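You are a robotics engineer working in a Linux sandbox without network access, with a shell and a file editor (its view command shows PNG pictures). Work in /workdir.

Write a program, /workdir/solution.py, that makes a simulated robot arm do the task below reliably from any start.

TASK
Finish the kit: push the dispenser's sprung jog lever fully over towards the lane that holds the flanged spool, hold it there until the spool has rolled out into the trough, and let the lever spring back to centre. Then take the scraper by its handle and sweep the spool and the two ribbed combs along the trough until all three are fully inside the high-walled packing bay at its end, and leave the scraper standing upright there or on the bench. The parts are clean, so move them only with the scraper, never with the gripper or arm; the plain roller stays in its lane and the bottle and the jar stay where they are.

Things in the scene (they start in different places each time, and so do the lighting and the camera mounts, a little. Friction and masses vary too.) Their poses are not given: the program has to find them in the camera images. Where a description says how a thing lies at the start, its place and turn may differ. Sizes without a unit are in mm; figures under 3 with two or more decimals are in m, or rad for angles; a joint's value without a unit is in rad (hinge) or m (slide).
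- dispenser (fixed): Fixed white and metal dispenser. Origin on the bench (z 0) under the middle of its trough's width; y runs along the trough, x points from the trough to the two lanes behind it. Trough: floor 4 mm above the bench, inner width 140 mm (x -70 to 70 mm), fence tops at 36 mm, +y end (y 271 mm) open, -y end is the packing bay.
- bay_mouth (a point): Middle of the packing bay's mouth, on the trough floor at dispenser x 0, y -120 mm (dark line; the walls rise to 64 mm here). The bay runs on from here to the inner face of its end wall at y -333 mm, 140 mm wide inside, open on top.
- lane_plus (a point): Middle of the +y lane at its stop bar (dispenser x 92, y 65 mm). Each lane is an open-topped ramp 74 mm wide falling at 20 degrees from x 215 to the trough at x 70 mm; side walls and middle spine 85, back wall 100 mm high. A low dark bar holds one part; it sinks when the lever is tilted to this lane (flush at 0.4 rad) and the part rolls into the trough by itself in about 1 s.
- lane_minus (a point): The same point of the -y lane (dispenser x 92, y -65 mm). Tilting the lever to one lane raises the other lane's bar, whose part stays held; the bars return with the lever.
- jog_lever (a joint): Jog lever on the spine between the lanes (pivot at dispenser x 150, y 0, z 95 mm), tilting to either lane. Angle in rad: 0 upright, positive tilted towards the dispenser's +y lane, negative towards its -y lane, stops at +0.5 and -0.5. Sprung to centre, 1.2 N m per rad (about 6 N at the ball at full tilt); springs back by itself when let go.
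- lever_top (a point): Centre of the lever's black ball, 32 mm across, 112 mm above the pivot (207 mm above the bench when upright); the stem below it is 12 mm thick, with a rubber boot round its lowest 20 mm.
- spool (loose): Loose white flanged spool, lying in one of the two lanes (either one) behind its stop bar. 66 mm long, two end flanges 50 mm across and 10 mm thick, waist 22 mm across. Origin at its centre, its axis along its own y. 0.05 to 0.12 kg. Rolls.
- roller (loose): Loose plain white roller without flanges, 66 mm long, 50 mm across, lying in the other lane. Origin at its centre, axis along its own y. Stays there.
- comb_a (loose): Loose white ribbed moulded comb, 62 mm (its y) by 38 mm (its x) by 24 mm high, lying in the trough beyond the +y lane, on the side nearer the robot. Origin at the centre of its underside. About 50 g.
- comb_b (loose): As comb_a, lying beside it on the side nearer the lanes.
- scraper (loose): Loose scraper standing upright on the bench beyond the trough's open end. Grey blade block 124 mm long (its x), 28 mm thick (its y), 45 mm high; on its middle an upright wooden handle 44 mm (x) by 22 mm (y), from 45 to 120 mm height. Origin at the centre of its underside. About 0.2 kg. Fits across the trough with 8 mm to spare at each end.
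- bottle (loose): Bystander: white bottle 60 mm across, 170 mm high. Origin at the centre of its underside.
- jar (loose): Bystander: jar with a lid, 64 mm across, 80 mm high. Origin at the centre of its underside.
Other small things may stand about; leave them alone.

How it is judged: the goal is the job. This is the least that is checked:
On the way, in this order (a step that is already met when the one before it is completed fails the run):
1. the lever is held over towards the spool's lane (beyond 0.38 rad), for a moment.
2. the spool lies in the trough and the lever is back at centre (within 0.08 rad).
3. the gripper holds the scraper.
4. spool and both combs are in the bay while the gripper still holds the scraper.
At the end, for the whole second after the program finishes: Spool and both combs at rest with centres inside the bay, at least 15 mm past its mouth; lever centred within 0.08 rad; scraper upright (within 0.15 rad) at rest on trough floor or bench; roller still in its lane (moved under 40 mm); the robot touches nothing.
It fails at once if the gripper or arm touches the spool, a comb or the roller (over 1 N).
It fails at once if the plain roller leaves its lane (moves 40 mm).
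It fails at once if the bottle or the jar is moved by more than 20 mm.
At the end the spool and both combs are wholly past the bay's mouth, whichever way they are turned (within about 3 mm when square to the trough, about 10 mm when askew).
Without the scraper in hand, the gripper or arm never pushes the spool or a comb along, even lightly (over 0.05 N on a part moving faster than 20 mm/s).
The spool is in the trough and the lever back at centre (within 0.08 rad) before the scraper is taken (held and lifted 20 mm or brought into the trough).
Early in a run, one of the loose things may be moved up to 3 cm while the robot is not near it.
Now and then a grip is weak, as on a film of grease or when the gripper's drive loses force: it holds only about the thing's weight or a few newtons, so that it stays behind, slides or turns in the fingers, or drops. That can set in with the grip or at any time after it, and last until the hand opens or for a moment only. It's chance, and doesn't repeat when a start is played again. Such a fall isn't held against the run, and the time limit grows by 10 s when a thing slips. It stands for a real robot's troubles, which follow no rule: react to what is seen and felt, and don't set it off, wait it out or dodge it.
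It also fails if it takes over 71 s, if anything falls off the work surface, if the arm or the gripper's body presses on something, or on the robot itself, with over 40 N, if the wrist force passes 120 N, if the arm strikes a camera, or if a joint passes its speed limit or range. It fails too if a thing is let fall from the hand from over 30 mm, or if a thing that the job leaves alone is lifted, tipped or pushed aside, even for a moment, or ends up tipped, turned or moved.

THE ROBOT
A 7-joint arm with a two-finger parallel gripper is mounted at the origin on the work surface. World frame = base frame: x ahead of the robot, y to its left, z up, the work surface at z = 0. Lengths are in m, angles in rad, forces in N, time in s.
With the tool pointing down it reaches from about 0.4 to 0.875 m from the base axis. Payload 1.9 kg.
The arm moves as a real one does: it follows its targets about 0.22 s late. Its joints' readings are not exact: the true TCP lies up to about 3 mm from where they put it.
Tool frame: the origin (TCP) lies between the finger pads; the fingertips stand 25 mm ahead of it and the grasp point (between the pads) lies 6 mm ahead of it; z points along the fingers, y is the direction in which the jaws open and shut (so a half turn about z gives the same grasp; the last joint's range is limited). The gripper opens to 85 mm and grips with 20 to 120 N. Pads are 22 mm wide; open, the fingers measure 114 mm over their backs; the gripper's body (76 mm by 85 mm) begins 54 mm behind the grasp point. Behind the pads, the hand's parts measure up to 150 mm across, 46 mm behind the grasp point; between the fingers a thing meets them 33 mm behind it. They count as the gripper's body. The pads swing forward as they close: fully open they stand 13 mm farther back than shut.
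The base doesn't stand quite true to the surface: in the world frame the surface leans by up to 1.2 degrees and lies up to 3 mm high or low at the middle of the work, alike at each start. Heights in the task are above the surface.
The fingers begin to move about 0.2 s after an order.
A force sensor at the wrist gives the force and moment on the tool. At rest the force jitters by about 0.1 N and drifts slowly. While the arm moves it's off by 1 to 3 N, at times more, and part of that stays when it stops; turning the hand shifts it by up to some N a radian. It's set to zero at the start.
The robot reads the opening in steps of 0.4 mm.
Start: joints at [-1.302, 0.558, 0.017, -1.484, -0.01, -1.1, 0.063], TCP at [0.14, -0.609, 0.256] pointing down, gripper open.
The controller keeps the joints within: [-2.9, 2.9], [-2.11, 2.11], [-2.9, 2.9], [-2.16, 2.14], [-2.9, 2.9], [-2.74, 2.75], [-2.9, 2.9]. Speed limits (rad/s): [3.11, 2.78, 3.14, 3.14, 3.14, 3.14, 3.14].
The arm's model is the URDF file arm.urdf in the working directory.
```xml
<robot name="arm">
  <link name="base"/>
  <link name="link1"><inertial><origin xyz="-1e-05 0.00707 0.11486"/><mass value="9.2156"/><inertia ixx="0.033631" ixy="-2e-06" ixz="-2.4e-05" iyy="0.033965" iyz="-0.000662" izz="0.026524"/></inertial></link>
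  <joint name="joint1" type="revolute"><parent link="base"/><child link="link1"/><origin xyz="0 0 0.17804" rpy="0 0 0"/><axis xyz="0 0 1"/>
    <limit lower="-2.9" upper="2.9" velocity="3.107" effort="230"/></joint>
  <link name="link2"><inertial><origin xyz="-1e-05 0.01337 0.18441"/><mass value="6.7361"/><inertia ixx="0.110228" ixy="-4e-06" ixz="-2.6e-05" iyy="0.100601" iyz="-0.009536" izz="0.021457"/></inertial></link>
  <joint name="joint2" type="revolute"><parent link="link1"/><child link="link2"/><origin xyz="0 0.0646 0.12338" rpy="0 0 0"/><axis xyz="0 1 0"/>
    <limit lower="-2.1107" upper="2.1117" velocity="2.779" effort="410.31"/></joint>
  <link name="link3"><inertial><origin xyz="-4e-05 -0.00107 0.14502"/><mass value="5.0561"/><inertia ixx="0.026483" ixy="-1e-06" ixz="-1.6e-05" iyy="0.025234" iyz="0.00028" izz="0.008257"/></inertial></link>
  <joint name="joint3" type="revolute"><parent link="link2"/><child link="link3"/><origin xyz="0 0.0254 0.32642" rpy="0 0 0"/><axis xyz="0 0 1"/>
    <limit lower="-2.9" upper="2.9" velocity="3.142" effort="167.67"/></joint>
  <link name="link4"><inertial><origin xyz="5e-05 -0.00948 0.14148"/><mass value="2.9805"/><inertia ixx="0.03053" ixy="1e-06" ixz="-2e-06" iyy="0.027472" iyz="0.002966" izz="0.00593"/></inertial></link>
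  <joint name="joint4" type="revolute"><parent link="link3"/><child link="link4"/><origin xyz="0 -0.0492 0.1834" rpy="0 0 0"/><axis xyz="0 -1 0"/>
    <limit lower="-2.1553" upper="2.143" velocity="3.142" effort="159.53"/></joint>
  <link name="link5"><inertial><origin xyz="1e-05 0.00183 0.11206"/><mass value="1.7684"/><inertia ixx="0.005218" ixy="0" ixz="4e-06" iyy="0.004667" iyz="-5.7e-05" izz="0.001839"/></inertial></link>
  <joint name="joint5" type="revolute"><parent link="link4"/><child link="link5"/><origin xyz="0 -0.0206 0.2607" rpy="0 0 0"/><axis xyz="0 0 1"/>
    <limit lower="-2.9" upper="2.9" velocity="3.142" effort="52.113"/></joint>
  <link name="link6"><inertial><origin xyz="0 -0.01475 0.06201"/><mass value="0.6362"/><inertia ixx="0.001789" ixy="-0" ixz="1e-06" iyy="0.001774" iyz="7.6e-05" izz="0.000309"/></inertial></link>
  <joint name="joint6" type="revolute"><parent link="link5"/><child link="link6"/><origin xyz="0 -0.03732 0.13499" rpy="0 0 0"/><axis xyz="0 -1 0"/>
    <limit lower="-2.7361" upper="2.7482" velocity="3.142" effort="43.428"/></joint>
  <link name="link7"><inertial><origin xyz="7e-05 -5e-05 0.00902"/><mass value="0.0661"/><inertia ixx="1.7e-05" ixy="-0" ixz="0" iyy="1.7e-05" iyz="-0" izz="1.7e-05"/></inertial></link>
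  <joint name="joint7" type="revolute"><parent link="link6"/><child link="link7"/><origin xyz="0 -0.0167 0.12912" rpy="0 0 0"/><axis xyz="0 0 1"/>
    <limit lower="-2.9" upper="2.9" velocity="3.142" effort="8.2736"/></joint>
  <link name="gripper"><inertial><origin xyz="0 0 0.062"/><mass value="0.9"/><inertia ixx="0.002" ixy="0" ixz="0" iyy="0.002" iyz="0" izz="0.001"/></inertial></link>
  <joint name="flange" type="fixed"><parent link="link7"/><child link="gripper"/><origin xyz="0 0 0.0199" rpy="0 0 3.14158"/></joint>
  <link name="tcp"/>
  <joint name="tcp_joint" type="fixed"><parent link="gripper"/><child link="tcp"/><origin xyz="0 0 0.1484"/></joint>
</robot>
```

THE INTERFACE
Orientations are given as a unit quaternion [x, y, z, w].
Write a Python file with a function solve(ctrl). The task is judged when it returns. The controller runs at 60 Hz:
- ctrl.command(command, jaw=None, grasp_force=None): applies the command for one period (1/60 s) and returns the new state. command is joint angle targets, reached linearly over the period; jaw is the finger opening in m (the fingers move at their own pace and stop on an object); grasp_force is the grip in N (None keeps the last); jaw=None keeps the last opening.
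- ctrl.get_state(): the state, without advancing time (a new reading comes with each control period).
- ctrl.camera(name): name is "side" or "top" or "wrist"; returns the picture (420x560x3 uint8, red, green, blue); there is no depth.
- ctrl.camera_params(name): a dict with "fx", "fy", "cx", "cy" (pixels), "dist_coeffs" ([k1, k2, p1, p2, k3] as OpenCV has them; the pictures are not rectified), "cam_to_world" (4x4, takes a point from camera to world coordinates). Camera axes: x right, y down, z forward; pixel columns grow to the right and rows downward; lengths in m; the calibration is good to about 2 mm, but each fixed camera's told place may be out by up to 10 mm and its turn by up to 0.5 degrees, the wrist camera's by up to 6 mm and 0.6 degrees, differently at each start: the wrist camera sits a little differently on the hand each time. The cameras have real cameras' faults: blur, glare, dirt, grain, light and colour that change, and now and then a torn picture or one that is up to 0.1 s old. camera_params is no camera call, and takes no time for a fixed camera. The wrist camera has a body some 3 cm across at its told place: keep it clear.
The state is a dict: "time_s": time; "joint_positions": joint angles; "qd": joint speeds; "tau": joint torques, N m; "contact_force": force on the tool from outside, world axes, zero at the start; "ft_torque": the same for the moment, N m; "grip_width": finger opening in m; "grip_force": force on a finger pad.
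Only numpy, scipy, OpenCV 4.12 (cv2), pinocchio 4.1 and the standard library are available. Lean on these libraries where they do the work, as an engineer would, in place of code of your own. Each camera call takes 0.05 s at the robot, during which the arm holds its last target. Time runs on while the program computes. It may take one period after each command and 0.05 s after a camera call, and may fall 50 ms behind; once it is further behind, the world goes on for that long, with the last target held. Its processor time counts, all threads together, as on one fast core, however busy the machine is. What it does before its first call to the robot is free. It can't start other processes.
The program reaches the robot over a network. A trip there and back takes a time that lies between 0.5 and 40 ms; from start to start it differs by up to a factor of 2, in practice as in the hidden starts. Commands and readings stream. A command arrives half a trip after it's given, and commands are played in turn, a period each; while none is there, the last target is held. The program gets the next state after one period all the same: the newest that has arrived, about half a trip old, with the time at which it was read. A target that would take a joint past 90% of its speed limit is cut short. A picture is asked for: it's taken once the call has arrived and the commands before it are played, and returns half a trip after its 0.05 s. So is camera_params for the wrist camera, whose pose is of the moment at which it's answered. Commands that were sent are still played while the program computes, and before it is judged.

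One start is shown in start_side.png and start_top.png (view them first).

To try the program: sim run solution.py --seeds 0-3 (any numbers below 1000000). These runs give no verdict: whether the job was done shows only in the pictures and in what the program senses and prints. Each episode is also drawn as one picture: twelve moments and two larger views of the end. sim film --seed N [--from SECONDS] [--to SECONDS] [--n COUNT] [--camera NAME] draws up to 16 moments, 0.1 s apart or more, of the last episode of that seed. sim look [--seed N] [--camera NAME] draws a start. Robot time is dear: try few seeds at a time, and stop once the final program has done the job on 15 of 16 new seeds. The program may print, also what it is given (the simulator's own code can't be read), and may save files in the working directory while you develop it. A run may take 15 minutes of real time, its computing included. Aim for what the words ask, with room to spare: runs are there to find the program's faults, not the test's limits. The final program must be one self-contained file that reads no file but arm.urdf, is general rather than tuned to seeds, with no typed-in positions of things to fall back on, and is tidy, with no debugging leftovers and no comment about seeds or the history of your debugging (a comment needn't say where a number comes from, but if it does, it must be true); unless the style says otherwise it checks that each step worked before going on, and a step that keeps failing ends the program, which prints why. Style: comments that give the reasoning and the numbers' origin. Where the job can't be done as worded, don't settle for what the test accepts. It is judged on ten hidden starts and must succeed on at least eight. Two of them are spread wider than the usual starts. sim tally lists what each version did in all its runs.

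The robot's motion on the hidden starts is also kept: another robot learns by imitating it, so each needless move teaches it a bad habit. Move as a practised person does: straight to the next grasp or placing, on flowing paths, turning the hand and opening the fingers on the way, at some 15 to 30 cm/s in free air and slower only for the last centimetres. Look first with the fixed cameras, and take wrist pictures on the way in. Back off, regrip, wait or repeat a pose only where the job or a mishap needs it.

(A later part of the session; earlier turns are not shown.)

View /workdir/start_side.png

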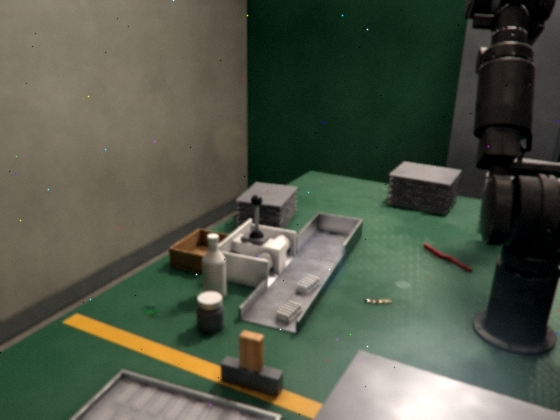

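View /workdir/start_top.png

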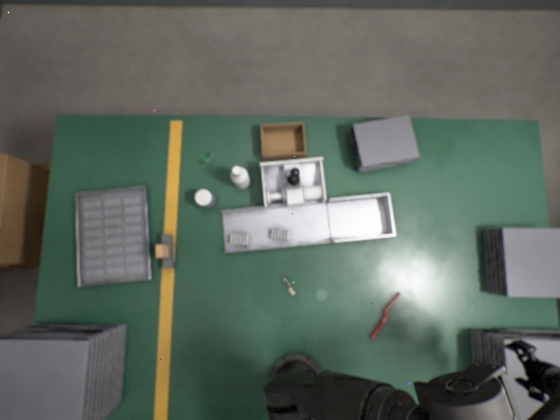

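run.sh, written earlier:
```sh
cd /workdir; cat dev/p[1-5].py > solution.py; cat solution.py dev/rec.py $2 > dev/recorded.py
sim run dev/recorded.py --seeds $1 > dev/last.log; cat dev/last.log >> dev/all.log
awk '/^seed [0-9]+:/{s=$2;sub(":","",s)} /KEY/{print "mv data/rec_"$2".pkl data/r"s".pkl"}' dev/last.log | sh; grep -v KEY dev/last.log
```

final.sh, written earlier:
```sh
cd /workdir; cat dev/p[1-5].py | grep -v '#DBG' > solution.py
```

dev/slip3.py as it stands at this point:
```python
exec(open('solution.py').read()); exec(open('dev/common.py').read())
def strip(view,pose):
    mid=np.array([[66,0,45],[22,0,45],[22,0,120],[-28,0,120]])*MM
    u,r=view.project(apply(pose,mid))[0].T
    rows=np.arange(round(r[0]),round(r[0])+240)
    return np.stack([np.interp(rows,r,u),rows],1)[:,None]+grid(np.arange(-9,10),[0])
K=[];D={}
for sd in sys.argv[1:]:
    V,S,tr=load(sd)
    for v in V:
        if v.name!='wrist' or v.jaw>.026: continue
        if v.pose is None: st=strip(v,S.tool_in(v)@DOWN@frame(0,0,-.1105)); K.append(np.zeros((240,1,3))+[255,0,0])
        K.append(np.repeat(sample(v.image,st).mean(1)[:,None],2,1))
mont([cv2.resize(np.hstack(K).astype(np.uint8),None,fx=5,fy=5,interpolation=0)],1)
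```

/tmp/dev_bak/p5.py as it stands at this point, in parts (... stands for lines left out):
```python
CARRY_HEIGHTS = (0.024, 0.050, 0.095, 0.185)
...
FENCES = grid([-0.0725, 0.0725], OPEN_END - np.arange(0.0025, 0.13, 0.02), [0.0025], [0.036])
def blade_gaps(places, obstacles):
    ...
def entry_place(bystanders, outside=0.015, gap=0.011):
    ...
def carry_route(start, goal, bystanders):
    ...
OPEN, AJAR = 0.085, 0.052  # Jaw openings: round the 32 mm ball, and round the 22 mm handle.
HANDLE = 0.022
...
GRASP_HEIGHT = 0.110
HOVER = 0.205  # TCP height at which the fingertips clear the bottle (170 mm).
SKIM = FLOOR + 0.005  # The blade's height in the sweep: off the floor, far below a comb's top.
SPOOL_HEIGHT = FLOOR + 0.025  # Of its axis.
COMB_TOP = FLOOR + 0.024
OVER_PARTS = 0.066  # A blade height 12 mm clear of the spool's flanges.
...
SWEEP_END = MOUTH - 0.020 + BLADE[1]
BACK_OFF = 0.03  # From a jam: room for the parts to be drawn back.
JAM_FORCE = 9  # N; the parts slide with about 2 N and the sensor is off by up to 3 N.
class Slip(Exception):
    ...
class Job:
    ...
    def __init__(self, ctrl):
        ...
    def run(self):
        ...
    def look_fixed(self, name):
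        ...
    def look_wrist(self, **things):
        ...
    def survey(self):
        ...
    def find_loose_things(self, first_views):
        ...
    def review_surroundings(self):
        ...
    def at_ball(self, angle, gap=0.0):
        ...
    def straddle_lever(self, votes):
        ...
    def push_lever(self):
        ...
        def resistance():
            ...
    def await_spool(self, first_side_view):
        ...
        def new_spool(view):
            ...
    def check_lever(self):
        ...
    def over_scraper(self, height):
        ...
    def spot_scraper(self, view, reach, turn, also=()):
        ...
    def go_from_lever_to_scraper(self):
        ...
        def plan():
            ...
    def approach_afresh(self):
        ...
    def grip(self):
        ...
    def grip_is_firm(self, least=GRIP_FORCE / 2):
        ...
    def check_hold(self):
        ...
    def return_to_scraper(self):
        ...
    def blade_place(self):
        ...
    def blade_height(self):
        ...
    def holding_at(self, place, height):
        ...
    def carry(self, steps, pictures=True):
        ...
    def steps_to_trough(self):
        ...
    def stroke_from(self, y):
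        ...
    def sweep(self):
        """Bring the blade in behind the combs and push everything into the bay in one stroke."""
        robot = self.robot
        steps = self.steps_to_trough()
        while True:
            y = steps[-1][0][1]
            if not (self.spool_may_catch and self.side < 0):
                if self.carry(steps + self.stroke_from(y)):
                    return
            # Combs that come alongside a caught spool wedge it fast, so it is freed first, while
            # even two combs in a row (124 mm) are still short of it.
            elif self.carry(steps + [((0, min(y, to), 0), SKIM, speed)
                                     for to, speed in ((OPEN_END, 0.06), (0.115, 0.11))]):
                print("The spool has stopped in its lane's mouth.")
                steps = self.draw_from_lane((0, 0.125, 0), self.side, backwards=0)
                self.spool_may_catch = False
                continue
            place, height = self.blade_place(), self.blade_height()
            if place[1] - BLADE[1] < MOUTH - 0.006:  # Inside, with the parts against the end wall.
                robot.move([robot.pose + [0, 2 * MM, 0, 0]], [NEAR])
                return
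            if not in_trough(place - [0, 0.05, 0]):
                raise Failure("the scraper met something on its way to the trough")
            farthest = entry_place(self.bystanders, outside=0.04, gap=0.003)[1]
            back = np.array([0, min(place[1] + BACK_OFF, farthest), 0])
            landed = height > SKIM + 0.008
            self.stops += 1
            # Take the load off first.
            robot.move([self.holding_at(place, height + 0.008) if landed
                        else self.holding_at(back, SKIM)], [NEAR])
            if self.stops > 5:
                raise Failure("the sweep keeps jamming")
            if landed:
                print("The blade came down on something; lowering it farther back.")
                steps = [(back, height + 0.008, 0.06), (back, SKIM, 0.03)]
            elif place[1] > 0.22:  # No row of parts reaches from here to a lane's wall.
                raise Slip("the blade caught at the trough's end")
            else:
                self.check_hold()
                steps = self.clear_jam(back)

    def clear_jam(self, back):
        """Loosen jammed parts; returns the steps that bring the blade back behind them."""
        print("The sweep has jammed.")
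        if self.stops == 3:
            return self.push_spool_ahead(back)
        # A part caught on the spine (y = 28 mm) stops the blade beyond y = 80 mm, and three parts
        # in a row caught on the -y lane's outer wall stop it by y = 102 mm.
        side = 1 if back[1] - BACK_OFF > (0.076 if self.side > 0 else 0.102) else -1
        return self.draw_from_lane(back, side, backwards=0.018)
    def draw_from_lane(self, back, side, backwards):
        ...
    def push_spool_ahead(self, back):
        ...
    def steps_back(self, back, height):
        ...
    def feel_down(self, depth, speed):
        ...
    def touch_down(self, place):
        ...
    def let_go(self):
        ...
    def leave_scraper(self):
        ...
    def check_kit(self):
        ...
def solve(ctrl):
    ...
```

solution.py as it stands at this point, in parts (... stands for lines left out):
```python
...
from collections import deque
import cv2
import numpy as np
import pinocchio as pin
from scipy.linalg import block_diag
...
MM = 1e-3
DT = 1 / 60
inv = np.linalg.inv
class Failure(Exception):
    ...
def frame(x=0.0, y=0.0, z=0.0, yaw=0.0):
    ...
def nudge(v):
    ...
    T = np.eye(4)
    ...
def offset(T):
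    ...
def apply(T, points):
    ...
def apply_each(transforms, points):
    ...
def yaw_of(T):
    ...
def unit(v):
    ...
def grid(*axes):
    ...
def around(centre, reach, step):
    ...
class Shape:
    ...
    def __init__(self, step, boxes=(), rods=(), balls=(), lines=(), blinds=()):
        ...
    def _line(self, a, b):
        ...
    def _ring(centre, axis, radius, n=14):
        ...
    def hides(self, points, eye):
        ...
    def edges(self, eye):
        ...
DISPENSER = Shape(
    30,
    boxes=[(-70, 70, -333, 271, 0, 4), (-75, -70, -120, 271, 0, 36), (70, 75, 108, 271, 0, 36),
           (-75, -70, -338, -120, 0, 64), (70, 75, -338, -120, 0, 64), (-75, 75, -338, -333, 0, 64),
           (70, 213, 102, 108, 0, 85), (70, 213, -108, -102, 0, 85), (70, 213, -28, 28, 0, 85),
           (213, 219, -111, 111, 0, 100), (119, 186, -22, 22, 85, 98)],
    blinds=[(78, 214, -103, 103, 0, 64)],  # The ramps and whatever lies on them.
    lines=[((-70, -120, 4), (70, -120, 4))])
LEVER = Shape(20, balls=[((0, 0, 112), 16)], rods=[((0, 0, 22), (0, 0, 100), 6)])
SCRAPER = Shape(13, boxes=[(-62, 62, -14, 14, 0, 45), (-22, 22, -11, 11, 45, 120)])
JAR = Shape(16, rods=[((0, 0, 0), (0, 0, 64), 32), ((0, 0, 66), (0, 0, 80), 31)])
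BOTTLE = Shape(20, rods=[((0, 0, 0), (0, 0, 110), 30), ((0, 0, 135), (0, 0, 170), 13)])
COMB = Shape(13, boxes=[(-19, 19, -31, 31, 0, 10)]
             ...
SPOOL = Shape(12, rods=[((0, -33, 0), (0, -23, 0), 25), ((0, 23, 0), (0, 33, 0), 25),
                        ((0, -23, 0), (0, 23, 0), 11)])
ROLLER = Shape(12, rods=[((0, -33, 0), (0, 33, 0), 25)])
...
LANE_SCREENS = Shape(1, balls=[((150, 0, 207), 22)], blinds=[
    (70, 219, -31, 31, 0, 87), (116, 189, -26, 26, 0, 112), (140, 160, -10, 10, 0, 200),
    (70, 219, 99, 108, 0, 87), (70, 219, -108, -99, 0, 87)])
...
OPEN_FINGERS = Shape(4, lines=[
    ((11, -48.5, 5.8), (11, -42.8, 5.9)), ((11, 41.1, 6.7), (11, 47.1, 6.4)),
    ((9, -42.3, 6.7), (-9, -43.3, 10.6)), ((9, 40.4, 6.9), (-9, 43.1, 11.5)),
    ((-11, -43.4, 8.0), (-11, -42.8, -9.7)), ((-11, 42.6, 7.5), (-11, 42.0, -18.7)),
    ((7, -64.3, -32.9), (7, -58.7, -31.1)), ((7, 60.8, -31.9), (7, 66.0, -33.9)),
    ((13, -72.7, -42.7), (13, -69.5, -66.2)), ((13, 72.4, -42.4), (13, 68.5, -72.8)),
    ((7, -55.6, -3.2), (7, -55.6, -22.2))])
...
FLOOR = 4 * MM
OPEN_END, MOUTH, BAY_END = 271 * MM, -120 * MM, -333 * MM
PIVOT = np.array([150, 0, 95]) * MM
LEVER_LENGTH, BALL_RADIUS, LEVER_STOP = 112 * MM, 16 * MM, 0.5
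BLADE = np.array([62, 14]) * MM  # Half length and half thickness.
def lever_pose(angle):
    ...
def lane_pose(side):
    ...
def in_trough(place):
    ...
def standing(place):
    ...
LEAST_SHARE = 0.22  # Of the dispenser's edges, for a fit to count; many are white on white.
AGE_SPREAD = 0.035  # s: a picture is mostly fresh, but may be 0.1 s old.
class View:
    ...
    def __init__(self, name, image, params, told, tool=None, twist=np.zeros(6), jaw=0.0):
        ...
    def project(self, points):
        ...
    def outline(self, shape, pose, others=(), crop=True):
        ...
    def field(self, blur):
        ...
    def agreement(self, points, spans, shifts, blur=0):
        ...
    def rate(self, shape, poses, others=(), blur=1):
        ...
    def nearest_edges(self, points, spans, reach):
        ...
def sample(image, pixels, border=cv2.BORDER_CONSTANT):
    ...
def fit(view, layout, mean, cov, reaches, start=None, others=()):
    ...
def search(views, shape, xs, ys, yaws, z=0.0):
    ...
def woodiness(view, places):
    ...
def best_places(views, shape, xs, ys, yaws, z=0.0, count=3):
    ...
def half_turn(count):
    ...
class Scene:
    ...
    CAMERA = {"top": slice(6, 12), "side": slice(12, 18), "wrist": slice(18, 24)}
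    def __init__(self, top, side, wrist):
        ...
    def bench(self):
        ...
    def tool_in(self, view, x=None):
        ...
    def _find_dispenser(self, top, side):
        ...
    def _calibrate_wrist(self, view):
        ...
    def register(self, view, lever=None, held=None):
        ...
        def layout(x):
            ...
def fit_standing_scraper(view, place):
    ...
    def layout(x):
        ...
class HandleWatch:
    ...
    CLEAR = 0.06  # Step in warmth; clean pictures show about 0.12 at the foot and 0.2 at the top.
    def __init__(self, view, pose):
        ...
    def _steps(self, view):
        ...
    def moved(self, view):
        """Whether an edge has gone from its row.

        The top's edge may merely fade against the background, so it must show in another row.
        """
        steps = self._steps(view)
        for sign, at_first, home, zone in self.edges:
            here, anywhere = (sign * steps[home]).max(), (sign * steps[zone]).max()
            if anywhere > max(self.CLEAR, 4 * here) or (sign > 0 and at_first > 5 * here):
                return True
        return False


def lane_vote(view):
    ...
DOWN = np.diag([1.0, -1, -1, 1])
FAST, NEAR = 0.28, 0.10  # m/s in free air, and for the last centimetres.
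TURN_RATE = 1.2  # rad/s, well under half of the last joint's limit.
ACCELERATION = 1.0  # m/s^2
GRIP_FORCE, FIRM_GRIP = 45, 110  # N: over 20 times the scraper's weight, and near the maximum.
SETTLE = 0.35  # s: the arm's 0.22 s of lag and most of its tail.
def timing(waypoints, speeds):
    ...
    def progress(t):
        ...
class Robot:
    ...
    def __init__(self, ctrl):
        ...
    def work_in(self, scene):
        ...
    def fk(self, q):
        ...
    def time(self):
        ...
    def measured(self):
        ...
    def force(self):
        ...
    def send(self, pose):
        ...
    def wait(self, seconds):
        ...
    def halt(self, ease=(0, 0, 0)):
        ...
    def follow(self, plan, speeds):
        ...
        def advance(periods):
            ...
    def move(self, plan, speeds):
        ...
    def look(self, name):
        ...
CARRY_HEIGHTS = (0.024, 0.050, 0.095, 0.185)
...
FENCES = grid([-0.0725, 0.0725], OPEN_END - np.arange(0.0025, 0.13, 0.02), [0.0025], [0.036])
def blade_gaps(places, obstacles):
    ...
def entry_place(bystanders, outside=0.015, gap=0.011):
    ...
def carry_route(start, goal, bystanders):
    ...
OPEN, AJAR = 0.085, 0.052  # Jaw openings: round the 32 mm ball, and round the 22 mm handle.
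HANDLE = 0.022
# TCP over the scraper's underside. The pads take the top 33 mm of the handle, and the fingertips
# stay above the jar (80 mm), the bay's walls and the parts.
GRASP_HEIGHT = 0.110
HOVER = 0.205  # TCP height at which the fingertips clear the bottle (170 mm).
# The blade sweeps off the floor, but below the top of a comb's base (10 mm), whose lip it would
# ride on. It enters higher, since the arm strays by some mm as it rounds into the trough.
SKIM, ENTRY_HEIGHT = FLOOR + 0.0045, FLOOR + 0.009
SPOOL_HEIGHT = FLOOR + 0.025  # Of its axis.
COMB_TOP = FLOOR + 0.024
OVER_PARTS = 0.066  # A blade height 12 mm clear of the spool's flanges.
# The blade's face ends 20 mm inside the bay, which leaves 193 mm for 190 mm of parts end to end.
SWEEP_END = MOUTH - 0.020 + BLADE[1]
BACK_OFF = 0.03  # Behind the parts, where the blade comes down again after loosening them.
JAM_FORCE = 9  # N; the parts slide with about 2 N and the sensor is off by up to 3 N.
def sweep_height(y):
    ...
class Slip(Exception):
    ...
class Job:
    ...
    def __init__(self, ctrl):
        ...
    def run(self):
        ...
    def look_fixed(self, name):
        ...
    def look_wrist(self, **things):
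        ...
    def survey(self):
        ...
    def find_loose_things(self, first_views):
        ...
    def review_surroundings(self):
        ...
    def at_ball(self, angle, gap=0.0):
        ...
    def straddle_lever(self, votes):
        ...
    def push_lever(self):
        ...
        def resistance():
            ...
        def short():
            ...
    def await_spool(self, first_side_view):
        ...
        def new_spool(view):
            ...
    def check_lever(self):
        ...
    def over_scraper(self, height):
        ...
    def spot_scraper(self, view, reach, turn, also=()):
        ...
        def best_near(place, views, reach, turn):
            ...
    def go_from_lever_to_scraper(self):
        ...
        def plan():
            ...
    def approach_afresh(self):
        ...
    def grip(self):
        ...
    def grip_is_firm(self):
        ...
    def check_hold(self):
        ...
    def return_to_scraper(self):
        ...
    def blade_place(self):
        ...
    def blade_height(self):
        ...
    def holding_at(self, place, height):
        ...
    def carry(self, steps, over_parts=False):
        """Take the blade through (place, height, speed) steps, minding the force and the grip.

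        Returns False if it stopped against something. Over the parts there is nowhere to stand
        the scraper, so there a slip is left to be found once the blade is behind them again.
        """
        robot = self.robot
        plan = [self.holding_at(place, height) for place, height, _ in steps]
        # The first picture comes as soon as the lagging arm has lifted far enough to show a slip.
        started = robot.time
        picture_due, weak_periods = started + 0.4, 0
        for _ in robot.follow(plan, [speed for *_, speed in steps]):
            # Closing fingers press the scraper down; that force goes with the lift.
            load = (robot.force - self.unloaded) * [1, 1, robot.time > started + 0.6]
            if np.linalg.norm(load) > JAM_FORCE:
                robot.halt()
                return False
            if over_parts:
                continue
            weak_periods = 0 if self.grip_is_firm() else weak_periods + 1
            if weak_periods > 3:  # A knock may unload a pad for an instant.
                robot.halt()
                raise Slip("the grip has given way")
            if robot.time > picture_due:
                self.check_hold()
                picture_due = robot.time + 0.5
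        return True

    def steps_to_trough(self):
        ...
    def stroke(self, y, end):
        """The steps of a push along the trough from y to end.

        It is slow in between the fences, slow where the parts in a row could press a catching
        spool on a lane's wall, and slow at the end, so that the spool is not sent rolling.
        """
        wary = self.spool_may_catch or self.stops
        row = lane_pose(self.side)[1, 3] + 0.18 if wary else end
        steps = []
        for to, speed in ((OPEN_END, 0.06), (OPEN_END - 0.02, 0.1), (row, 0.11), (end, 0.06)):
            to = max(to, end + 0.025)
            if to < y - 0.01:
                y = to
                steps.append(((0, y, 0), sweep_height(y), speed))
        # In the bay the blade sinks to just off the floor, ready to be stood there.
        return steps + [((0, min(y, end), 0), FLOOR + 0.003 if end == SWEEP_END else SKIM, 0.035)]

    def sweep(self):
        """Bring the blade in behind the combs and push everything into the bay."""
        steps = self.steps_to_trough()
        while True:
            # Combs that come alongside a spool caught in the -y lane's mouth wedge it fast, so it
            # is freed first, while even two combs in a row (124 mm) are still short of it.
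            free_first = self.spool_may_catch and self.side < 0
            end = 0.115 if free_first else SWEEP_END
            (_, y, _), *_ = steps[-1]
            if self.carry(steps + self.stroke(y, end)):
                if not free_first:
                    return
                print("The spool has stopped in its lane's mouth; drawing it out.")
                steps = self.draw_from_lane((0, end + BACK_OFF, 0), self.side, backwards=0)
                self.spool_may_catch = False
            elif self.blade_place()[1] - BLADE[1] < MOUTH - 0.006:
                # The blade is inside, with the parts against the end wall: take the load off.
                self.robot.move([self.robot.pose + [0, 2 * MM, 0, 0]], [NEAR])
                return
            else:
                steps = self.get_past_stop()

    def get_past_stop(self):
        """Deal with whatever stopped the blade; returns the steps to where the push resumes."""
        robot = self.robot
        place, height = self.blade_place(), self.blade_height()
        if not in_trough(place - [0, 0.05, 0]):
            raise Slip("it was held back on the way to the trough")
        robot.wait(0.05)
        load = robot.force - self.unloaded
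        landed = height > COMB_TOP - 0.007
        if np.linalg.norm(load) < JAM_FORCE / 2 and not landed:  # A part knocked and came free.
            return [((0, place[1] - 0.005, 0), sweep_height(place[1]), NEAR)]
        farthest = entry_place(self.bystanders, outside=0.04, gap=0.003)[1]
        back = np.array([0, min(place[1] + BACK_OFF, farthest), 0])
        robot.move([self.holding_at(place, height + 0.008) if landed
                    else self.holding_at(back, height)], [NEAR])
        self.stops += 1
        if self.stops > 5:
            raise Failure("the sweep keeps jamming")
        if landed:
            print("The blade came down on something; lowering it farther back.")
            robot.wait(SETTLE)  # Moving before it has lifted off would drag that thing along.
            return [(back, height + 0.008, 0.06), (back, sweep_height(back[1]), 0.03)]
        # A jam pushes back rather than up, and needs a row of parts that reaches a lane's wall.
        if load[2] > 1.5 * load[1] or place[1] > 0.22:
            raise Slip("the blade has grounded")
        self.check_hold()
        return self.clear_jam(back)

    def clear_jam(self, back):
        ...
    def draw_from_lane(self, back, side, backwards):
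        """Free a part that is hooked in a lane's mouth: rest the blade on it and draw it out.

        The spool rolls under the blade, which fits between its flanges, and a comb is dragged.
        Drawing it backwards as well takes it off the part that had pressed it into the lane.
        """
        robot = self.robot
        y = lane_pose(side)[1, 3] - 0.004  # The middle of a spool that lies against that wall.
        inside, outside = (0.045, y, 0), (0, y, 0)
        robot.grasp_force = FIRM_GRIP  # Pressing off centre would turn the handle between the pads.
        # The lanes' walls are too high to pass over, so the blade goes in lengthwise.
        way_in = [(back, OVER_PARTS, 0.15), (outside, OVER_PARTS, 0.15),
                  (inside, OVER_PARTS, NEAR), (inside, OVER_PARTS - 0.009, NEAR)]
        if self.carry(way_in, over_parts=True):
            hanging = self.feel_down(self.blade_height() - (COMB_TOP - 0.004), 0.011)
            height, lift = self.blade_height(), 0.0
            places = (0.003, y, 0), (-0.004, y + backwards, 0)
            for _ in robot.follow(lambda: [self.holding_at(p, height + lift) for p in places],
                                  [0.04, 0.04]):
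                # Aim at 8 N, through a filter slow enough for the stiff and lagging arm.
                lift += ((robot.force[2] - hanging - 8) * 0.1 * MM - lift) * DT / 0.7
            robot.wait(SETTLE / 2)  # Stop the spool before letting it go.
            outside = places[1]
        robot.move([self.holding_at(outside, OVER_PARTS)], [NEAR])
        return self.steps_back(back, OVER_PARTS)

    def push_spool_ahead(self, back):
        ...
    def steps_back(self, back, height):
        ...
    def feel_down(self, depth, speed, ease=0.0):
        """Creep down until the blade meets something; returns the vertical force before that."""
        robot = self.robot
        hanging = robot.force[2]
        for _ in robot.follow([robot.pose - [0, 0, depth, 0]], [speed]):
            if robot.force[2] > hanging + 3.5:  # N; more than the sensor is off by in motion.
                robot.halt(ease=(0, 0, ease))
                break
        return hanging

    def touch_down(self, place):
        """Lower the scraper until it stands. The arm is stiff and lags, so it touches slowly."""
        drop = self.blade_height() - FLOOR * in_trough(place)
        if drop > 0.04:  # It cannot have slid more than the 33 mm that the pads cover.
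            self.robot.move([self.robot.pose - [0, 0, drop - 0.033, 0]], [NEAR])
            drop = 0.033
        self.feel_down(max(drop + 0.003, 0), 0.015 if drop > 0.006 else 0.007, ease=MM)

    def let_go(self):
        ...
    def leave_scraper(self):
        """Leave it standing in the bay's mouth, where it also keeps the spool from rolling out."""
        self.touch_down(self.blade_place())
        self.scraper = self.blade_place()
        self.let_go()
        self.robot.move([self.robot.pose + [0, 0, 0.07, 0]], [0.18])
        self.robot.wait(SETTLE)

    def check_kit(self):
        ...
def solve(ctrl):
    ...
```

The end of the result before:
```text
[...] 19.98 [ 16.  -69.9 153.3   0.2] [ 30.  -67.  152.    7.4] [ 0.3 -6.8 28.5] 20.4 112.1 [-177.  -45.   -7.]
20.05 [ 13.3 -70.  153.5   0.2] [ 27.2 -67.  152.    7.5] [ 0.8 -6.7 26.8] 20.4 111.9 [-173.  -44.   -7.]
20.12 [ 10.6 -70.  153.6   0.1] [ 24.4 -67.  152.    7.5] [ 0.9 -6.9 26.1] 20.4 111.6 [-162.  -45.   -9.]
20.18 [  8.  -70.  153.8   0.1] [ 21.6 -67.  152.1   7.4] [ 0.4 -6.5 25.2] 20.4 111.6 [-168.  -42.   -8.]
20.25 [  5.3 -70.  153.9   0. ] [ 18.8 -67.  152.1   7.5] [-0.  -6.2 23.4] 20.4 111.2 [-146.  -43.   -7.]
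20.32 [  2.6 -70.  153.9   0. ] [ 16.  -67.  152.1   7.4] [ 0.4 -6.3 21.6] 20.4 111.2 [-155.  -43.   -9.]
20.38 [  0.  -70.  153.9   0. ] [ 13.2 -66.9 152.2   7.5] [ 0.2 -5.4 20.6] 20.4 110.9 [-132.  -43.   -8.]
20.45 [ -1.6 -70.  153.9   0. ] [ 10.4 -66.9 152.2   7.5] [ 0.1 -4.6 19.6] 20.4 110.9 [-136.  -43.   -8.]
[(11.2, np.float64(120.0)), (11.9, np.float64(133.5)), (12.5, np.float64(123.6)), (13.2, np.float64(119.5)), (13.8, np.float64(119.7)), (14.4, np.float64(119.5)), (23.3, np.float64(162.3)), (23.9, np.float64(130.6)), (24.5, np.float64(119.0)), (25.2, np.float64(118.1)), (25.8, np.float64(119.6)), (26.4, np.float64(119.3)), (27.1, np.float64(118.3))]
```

```bash
cd /workdir; export OMP_NUM_THREADS=1; timeout 100 python - <<'E'
exec(open('solution.py').read()); exec(open('dev/common.py').read())
V,S,tr=load(109); trace(tr,14.6,17.9,5); print(S.bench[:3,3]*1e3, S.mean*1e3)
for sd in (4,5,6,8,9,11,100,109,115):
    V,S,tr=load(sd); m=(tr[:,13]>30)&(tr[:,6]<.22)&(tr[:,6]>-.08)&(tr[:,3]<.1215)&(tr[:,7]<.125); e=(tr[m,7]-tr[m,3])*1e3; print(sd,(S.bench[:2,3]*1e3),np.percentile(e,[0,50,97]))
E
```

```text
14.62 [ -0.9 159.7 119.2  -0. ] [ -0.4 184.  119.2  -0.2] [-0.6  0.3 -2. ] 21.4 44.5 [-2.  2. -1.]
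14.70 [ -0.9 150.5 119.2  -0. ] [ -0.3 176.1 119.2   0.4] [-0.2  0.1 -2.2] 21.4 44.5 [4. 1. 1.]
14.78 [ -0.9 141.3 119.2  -0. ] [ -0.4 168.  119.2   1.4] [-0.7  0.8 -1.4] 21.4 44.6 [10. -1.  1.]
14.87 [ -0.9 132.2 119.2  -0. ] [ -0.5 158.9 119.1   1.1] [-0.9  0.5 -1. ] 21.4 44.6 [ 9. -1.  1.]
14.95 [ -0.9 123.  119.2  -0. ] [ -0.5 149.7 119.2   0.7] [ 0.3  0.2 -0.9] 21.4 44.6 [9. 0. 1.]
15.03 [ -0.9 113.8 119.2  -0. ] [ -0.6 140.6 119.2   0.6] [ 1.1  0.5 -1.1] 21.4 44.5 [ 8. -0.  1.]
15.20 [ -0.9  97.3 119.2  -0. ] [ -0.7 122.1 119.1   0.8] [ 0.5 -0.  -1.2] 21.4 44.5 [ 7. -1.  1.]
15.28 [ -0.9  88.2 119.2  -0. ] [ -0.8 113.1 119.1  -0.5] [-0.  -0.5 -1.4] 21.4 44.5 [ 6. -3. -0.]
15.37 [ -0.9  79.  119.2  -0. ] [ -0.8 105.4 119.1   0.8] [ 1.2  0.7 -1.6] 21.4 44.6 [13. -0. -1.]
15.45 [ -0.9  69.8 119.2  -0. ] [ -0.8  96.8 119.3   1.1] [ 0.9  0.9 -2.1] 21.4 44.6 [10. -1.  1.]
15.53 [ -0.9  60.7 119.2  -0. ] [ -0.7  87.7 119.7   0.7] [ 0.2 -0.3 -1.9] 21.4 44.6 [23.  0.  0.]
15.62 [ -0.9  51.5 119.2  -0. ] [ -0.4  78.7 120.2   0.6] [ 0.7  0.4 -1.4] 21.4 44.5 [10. -1.  1.]
15.70 [ -0.9  40.5 119.2  -0. ] [ -0.2  69.6 120.8   0.6] [ 0.6  0.9 -1.9] 21.4 44.5 [ 9. -1. -1.]
15.87 [ -0.9  25.8 119.2  -0. ] [  0.2  51.  121.9   0.4] [ 0.2 -0.  -1.1] 21.4 44.5 [ 4. -0.  0.]
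15.95 [ -0.9  16.7 119.2  -0. ] [  0.3  42.9 122.1   0.3] [ 0.2  0.1 -1.3] 21.4 44.6 [12. -1.  1.]
16.03 [ -0.9   7.5 119.2   0. ] [  0.2  34.7 121.8   1.3] [-0.7 -0.2 -1.5] 21.4 44.6 [12. -0.  1.]
16.12 [ -0.9  -1.7 119.2  -0. ] [  0.1  25.8 121.6   1.2] [-0.1 -0.4 -1.7] 21.4 44.6 [ 9. -1.  0.]
16.20 [ -0.9 -10.8 119.2   0. ] [  0.1  16.5 121.5   0.9] [-0.4  0.2 -1.6] 21.4 44.6 [ 8. -1. -0.]
16.28 [ -0.9 -20.  119.2  -0. ] [ -0.    7.3 121.5   0.7] [-0.   0.5 -1.7] 21.4 44.6 [ 8. -1.  2.]
16.45 [ -0.9 -34.7 119.2  -0. ] [ -0.5 -11.3 121.    0.8] [ 0.3  0.9 -2.8] 21.4 44.6 [13. -1.  1.]
16.53 [ -0.9 -45.7 119.2  -0. ] [ -1.  -20.7 120.4  -0.8] [-0.1  0.2 -1.7] 21.4 44.6 [ 5.  0. -0.]
16.62 [ -0.9 -54.8 119.2   0. ] [ -1.6 -28.7 119.8  -0.4] [-0.1  0.9 -1. ] 21.4 44.6 [12. -1.  1.]
16.70 [ -0.9 -64.  119.2  -0. ] [ -2.1 -37.4 119.2  -1.5] [-0.1  1.  -1.2] 21.4 44.5 [14. -8. -1.]
16.78 [ -0.9 -73.2 119.2   0. ] [ -2.9 -47.2 118.9  -5. ] [ 0.3  0.8 -0.1] 21.4 44.9 [ 19. -12.   4.]
16.87 [ -0.9 -82.3 119.2  -0. ] [ -4.1 -57.3 118.8 -10.8] [0.  0.4 0.9] 21.4 45.2 [ 22. -23.   5.]
16.95 [ -0.9 -91.5 119.2   0. ] [ -4.4 -66.5 118.8 -12.5] [-0.6  0.6  0.9] 21.4 45.4 [ 21. -13.   3.]
17.12 [  -0.9 -102.5  119.1   -0. ] [ -2.7 -83.9 118.9  -7.6] [ 0.2 -0.1 -1.1] 21.4 44.9 [15. -9.  4.]
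17.20 [  -0.9 -105.5  118.9    0. ] [ -2.6 -91.9 119.1  -7.4] [ 0.2 -0.9 -1.3] 21.4 44.8 [ 8. -2.  1.]
17.28 [  -0.9 -108.4  118.7   -0. ] [ -2.2 -97.6 119.1  -5.8] [-0.4 -0.5 -1.6] 21.4 44.7 [10.  1. -2.]
17.37 [  -0.9 -111.3  118.5    0. ] [  -1.9 -101.6  118.9   -3.6] [-1.6  1.   2.5] 21.4 45.6 [59. 31.  5.]
17.45 [  -1.2 -110.4  118.5   -0.7] [  -2.  -104.6  118.6   -1.8] [-3.3  4.  11.6] 21.4 47.4 [124.  40.  12.]
17.53 [  -1.9 -104.   118.6   -2.1] [  -2.  -107.4  118.4   -1.2] [-5.9  6.6 20.5] 21.4 48.8 [164.  53.  16.]
17.62 [  -1.9 -102.2  118.6   -2. ] [  -1.9 -108.3  118.2   -0.4] [-8.1  7.2 26.6] 21.4 49.0 [137.  92.  11.]
17.70 [ -1.6 -94.9 118.6  -1.4] [  -1.9 -108.2  118.2   -2.5] [-7.9  6.5 25.8] 21.4 49.0 [130.  83.  13.]
17.78 [ -1.3 -86.5 118.6  -0.8] [  -1.5 -106.2  118.    -2.4] [-4.  -0.6 12.7] 21.4 44.3 [ 9. 17.  1.]
17.87 [ -1.  -78.7 118.6  -0.2] [  -0.5 -101.   118.1    1.7] [-0.  -1.6 -2.1] 21.4 44.3 [ 3.  8. -1.]
[443.2  -4.8   1.9] [  0.7  13.3   1.9   8.2   5.1 -11.   -4.2  -0.7   3.8   0.6  -4.5   2.9  -1.3  -3.7   0.9   5.   -1.4  -1.6  -5.2   2.1   1.4  -0.9  -2.2  -5.6]
4 [552.   -3.3] [-0.2 -0.1  0.2]
5 [ 539. -119.] [-0.5 -0.1  1.4]
6 [461.8 -27.5] [-0.8 -0.2  1. ]
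8 [501.  -96.1] [-0.5  0.   0.6]
9 [473.5 -43.6] [-0.7 -0.1  1.7]
11 [492.9 -35.4] [-0.   0.1  0.7]
100 [442.5  37.2] [-0.1  0.1  3.3]
109 [443.2  -4.8] [-3.6  0.4  2.9]
115 [476.4 -38.5] [-1.8 -0.   2.3]
```

```bash
cd /workdir; export OMP_NUM_THREADS=1; timeout 300 python - <<'E'
exec(open('solution.py').read()); exec(open('dev/common.py').read())
for sd in (4,5,6,7,8,9,10,11,12,13,14,100,109,115):
    V,S,tr=load(sd); print(sd,end=': ')
    for v in V:
        if v.name!='wrist' or v.jaw>.026: continue
        cam=S.tool_in(v)
        if v.pose is None:
            r=tr[abs(tr[:,0]-v.t).argmin()]; z0=r[7]-FLOOR*in_trough(r[5:7]); h=DOWN@frame(0,0,-z0)
            G=grid(around(0,.007,MM/2),around(0,MM,MM),around(0,.005,MM))
            H=np.array([h,*(h@frame(*g) for g in G)]); h=H[v.rate(SCRAPER,cam@H,[(v.hand,cam)]).argmax()]
            print('| arm %.1f grid %.1f fit'%(z0*1e3,h[2,3]*1e3),end=' ')
        x,c,sh=fit(v,lambda x:[(SCRAPER,cam@h@frame(*x))],np.zeros(3),np.eye(3)*.002**2,(3,3),others=[(v.hand,cam)])
        print('%.1f'%((h[2,3]-x[2])*1e3),end=' ')
    i=np.where(tr[:,13]>30)[0][-1]; w=tr[i-50:i]; k=np.where(w[:,11]>w[0,11]+3)[0]
    print(' FELT', '%.1f'%(w[k[0],7]*1e3-4) if len(k) else '<%.1f'%(w[:,7].min()*1e3-4))
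E
```

```text
4: | arm 110.9 grid 109.9 fit 111.6 110.9 110.9 110.8 110.6 110.6 111.0 111.4 111.3 111.4 111.3  FELT <109.7
5: | arm 110.8 grid 111.8 fit 112.1 112.2 113.2 113.0 113.4 113.4 112.8 112.4 112.9 113.4  FELT 112.7
6: | arm 110.9 grid 110.9 fit 111.4 111.2 110.6 110.5 110.5 111.6 111.6 109.8 110.6 110.5  FELT <109.6
7: | arm 110.9 grid 107.9 fit 109.0 108.8 107.5 108.3 | arm 110.7 grid 110.7 fit 111.0 111.0 110.9 111.1 110.0 109.9 110.0 110.4 110.1 109.9 110.3 110.8 110.5 110.7 111.3 110.6  FELT 109.8
8: | arm 110.8 grid 105.8 fit 105.7 105.2 104.7 105.0 105.3 105.5 105.4 105.8 106.8 105.4  FELT <109.5
9: | arm 110.8 grid 115.8 fit 116.8 117.1 117.4 117.4 118.2 117.8 117.4 116.5 116.7 117.4  FELT 112.8
10: | arm 111.0 grid 108.0 fit 107.9 107.8 110.3 109.9 108.4 110.3 108.9 110.4 108.7 108.5 108.4 109.4 110.1 107.0 110.7 | arm 110.8 grid 111.8 fit 112.3 111.8 111.7 112.0 111.8 112.6 112.9 112.5 112.5 112.0 112.0 112.5 111.0 112.4  FELT 110.2
11: | arm 110.8 grid 106.8 fit 106.6 106.7 106.6 106.0 107.0 107.0 107.2 107.4 107.0 106.8  FELT <109.5
12: | arm 110.7 grid 109.7 fit 110.4 110.0 109.3 | arm 109.5 grid 105.5 fit 105.5 105.6 105.2 106.1 106.1 106.0 106.3 106.1 106.1 106.0 106.5 106.4 105.2  FELT <108.1
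13: | arm 110.8 grid 114.8 fit 115.0 114.9 115.2 115.4 | arm 110.8 grid 114.8 fit 115.1 115.3 115.2 115.1 114.8 114.3 113.9 115.1 114.9 114.4 114.9  FELT 109.7
14: | arm 110.9 grid 106.9 fit 106.8 107.1 108.7 108.6 107.9 107.5 106.5 106.9 | arm 110.3 grid 111.3 fit 112.9 113.3 112.3 112.3 112.0 112.1 112.4 112.7  FELT 110.5
100: | arm 110.8 grid 108.8 fit 109.2 108.4 109.6 109.1 109.7 110.8 109.9 110.2 109.6 109.3  FELT 110.3
109: | arm 110.7 grid 110.7 fit 110.8 110.5 109.8 110.3 110.4 110.2 110.1 111.4 109.6 109.6 | arm 109.5 grid 113.5 fit 113.7 114.3 115.0  FELT 109.2
115: | arm 110.9 grid 108.9 fit 109.4 108.8 108.2 111.3 110.8 110.9 111.1 111.3 111.3 110.7 111.2 111.7 110.5 111.3  FELT 113.4
```

```bash
cd /workdir; export OMP_NUM_THREADS=1; python - <<'E'
exec(open('dev/ed.py').read())
sub('p5','FLOOR + 0.0045, FLOOR + 0.009','FLOOR + 0.004, FLOOR + 0.009',
'''        # In the bay the blade sinks to just off the floor, ready to be stood there.
        return steps + [((0, min(y, end), 0), FLOOR + 0.003 if end == SWEEP_END else SKIM, 0.035)]''','''        return steps + [((0, min(y, end), 0), SKIM, 0.035)]''',
'''< MOUTH - 0.006:
                # The blade is inside, with the parts against the end wall: take the load off.
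                self.robot.move([self.robot.pose + [0, 2 * MM, 0, 0]], [NEAR])
                return
''','''< MOUTH - 0.010:
                return  # Stopped with the blade's face, and so the parts, already well inside.
''',
'''        # A jam pushes back rather than up, and needs a row of parts that reaches a lane's wall.
        if load[2] > 1.5 * load[1] or place[1] > 0.22:
            raise Slip("the blade has grounded")
        self.check_hold()
        return self.clear_jam(back)
''','''        if place[1] > 0.22:  # No row of parts reaches from here to a lane's wall.
            raise Slip("the blade caught at the trough's end")
        self.check_hold()
        # A jam pushes back rather than up.
        return self.correct_height(back) if load[2] > 1.5 * load[1] else self.clear_jam(back)

    def correct_height(self, back):
        """The blade ran on the floor or on a comb's lip; feeling for the floor puts either right."""
        print("The blade dragged; feeling for the floor.")
        if not self.feel_down(0.011, 0.007, ease=MM):  # A loose handle slides up without a force.
            raise Slip("it slides in the fingers")
        self.held[2, 3] = self.robot.measured[2] - FLOOR
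        self.robot.move([self.holding_at(back, SKIM)], [NEAR])
        return [(back, SKIM, NEAR)]
''',
'''            hanging = self.feel_down(self.blade_height()''','''            hanging = robot.force[2]
            self.feel_down(self.blade_height()''',
'"""Creep down until the blade meets something; returns the vertical force before that."""','"""Creep down until the blade meets something; says whether it did."""',
'''        hanging = robot.force[2]
        for _ in robot.follow([robot.pose - [0, 0, depth, 0]], [speed]):''','''        hanging = min(robot.force[2], self.unloaded[2] + 3)  # It may be pressing already.
        for _ in robot.follow([robot.pose - [0, 0, depth, 0]], [speed]):''',
'''ease))
                break
''','''ease))
                print('felt',(frame(*robot.measured)@DOWN@self.held)[:3,3].round(4),robot.time)#DBG
                return True
''','        return hanging\n','        return False\n',
'max(drop + 0.003, 0), 0.015 if drop > 0.006 else 0.007, ease=MM)','max(drop + 0.004, 0), 0.015 if drop > 0.006 else 0.007, ease=1.5 * MM)',
'''        self.touch_down(self.blade_place())
        self.scraper =''','''        # Drawn back a little, it cannot come to stand on the 2 mm lip of a comb.
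        self.robot.move([self.robot.pose + [0, 0.006, -MM, 0]], [0.02])
        self.touch_down(self.blade_place())
        self.scraper =''')
sub('p5','"""The blade ran on the floor or on a comb\'s lip; feeling for the floor puts either right."""','"""The blade ran on the floor or on a comb\'s lip; feeling for the floor cures both."""')
E
cat > dev/hook_high.py <<'E'

_g=Job.grip
def _gg(s):
    _g(s); s.held[2,3]+=0.002
Job.grip=_gg
E
sh dev/run.sh 109 dev/hook_high.py;  echo 4.0 > dev/delay.txt; sh dev/run.sh 5 dev/hook_slip.py; sh dev/final.sh; awk 'length>100{print NR": "$0}' solution.py
```

```text
seed 109: ran (23.47 s, 1.32 s of it while the program computed)
  peaks (forces smoothed over 0.04 s; joint_speed as a share of its limit): {'wrist_N': 25.29, 'joint_speed': 0.45}
  printed:
    votes [0.27 0.18 0.18 0.98 1.17]
    lever -2.6 9.7 6.2333
    loose [(0.72, [-138.0, 410.0, -960.0]), (0.63, [254.0, 170.0, 0.0]), (0.81, [170.0, 292.0, 0.0])]
    spool 0.39 [0.009 0.053 0.   ] centre 0.0 0.44
    spot 0.87 0.61 [-10.  -2. 100.] spot 0.79 0.59 [ -0.   6. -21.] by [-2.  2.] by [1. 0.] spool 0.3 [-0.015  0.05  -0.75 ] 
    held 0.6 [   1.1   -1.  -110.8] [1, -1] 11.3917
    route [-0.148  0.413 -0.88 ] 0.024 [[0.0, 0.3, 0.0]]
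    JAM 16.75 [-3.2 13.2  2.7] [-0.005 -0.053 -0.004]
    down [ 0.0002 -0.12    0.0013] [ 0.  -0.3 -1.9] 19.8833
    spot 0.79 0.46 [-0.  1. 25.] still -25 -231 0.65 still -25 -231 0.66 left 0.16 left 0.2 Done: the spool and both combs are in the bay.
    end at 22.1
seed 109 drawn, picture: /workdir/pics/film_65_109.png
1 run
seed 5: ran (27.22 s, 1.27 s of it while the program computed)
  peaks (forces smoothed over 0.04 s; joint_speed as a share of its limit): {'wrist_N': 15.22, 'joint_speed': 0.45}
  printed:
    votes [0.8  0.5  0.24 1.2  1.46]
    lever 2.3 8.5 5.625
    loose [(0.61, [-30.0, 392.0, -960.0]), (0.6, [148.0, 324.0, 0.0]), (0.55, [40.0, 480.0, 0.0])]
    spool 0.36 [0.    0.053 0.   ] centre -0.02 0.36
    spot 1.0 0.69 [4. 3. 1.] spot 1.03 0.69 [-1.  4. 12.] by [-2. 10.] by [ 2. -1.] spool 0.43 [0.   0.05 0.  ] 
    held -0.4 [  -1.9    0.  -110.9] [1, -1] 10.3083
    route [-0.028  0.4   -0.947] 0.024 [[0.0, 0.3, 0.0]]
    HOOK slip 14.325
    JAM 14.9667 [0.3 2.5 9.1] [-0.     0.    -0.001]
    The blade dragged; feeling for the floor.
    down [-0.0001  0.024  -0.0013] [ 0.3 -0.5  0.9] 17.2833
    Taking the scraper again: it slides in the fingers.
    down [-0.0001  0.024  -0.0023] [-0.3 -0.5  0.5] 17.5833
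    spot 0.75 0.62 [ 0. -2.  9.] 
    held 0.0 [   0.    -1.  -109.7] [1, -1] 19.1917
    felt [ 0.0005 -0.1199  0.0038] 23.6333
    spot 0.84 0.57 [-1.  0. -8.] still 9 -171 0.52 still 9 -171 0.52 left 0.15 left 0.23 Done: the spool and both combs are in the bay.
    end at 25.9
seed 5 drawn, picture: /workdir/pics/film_66_5.png
1 run
```

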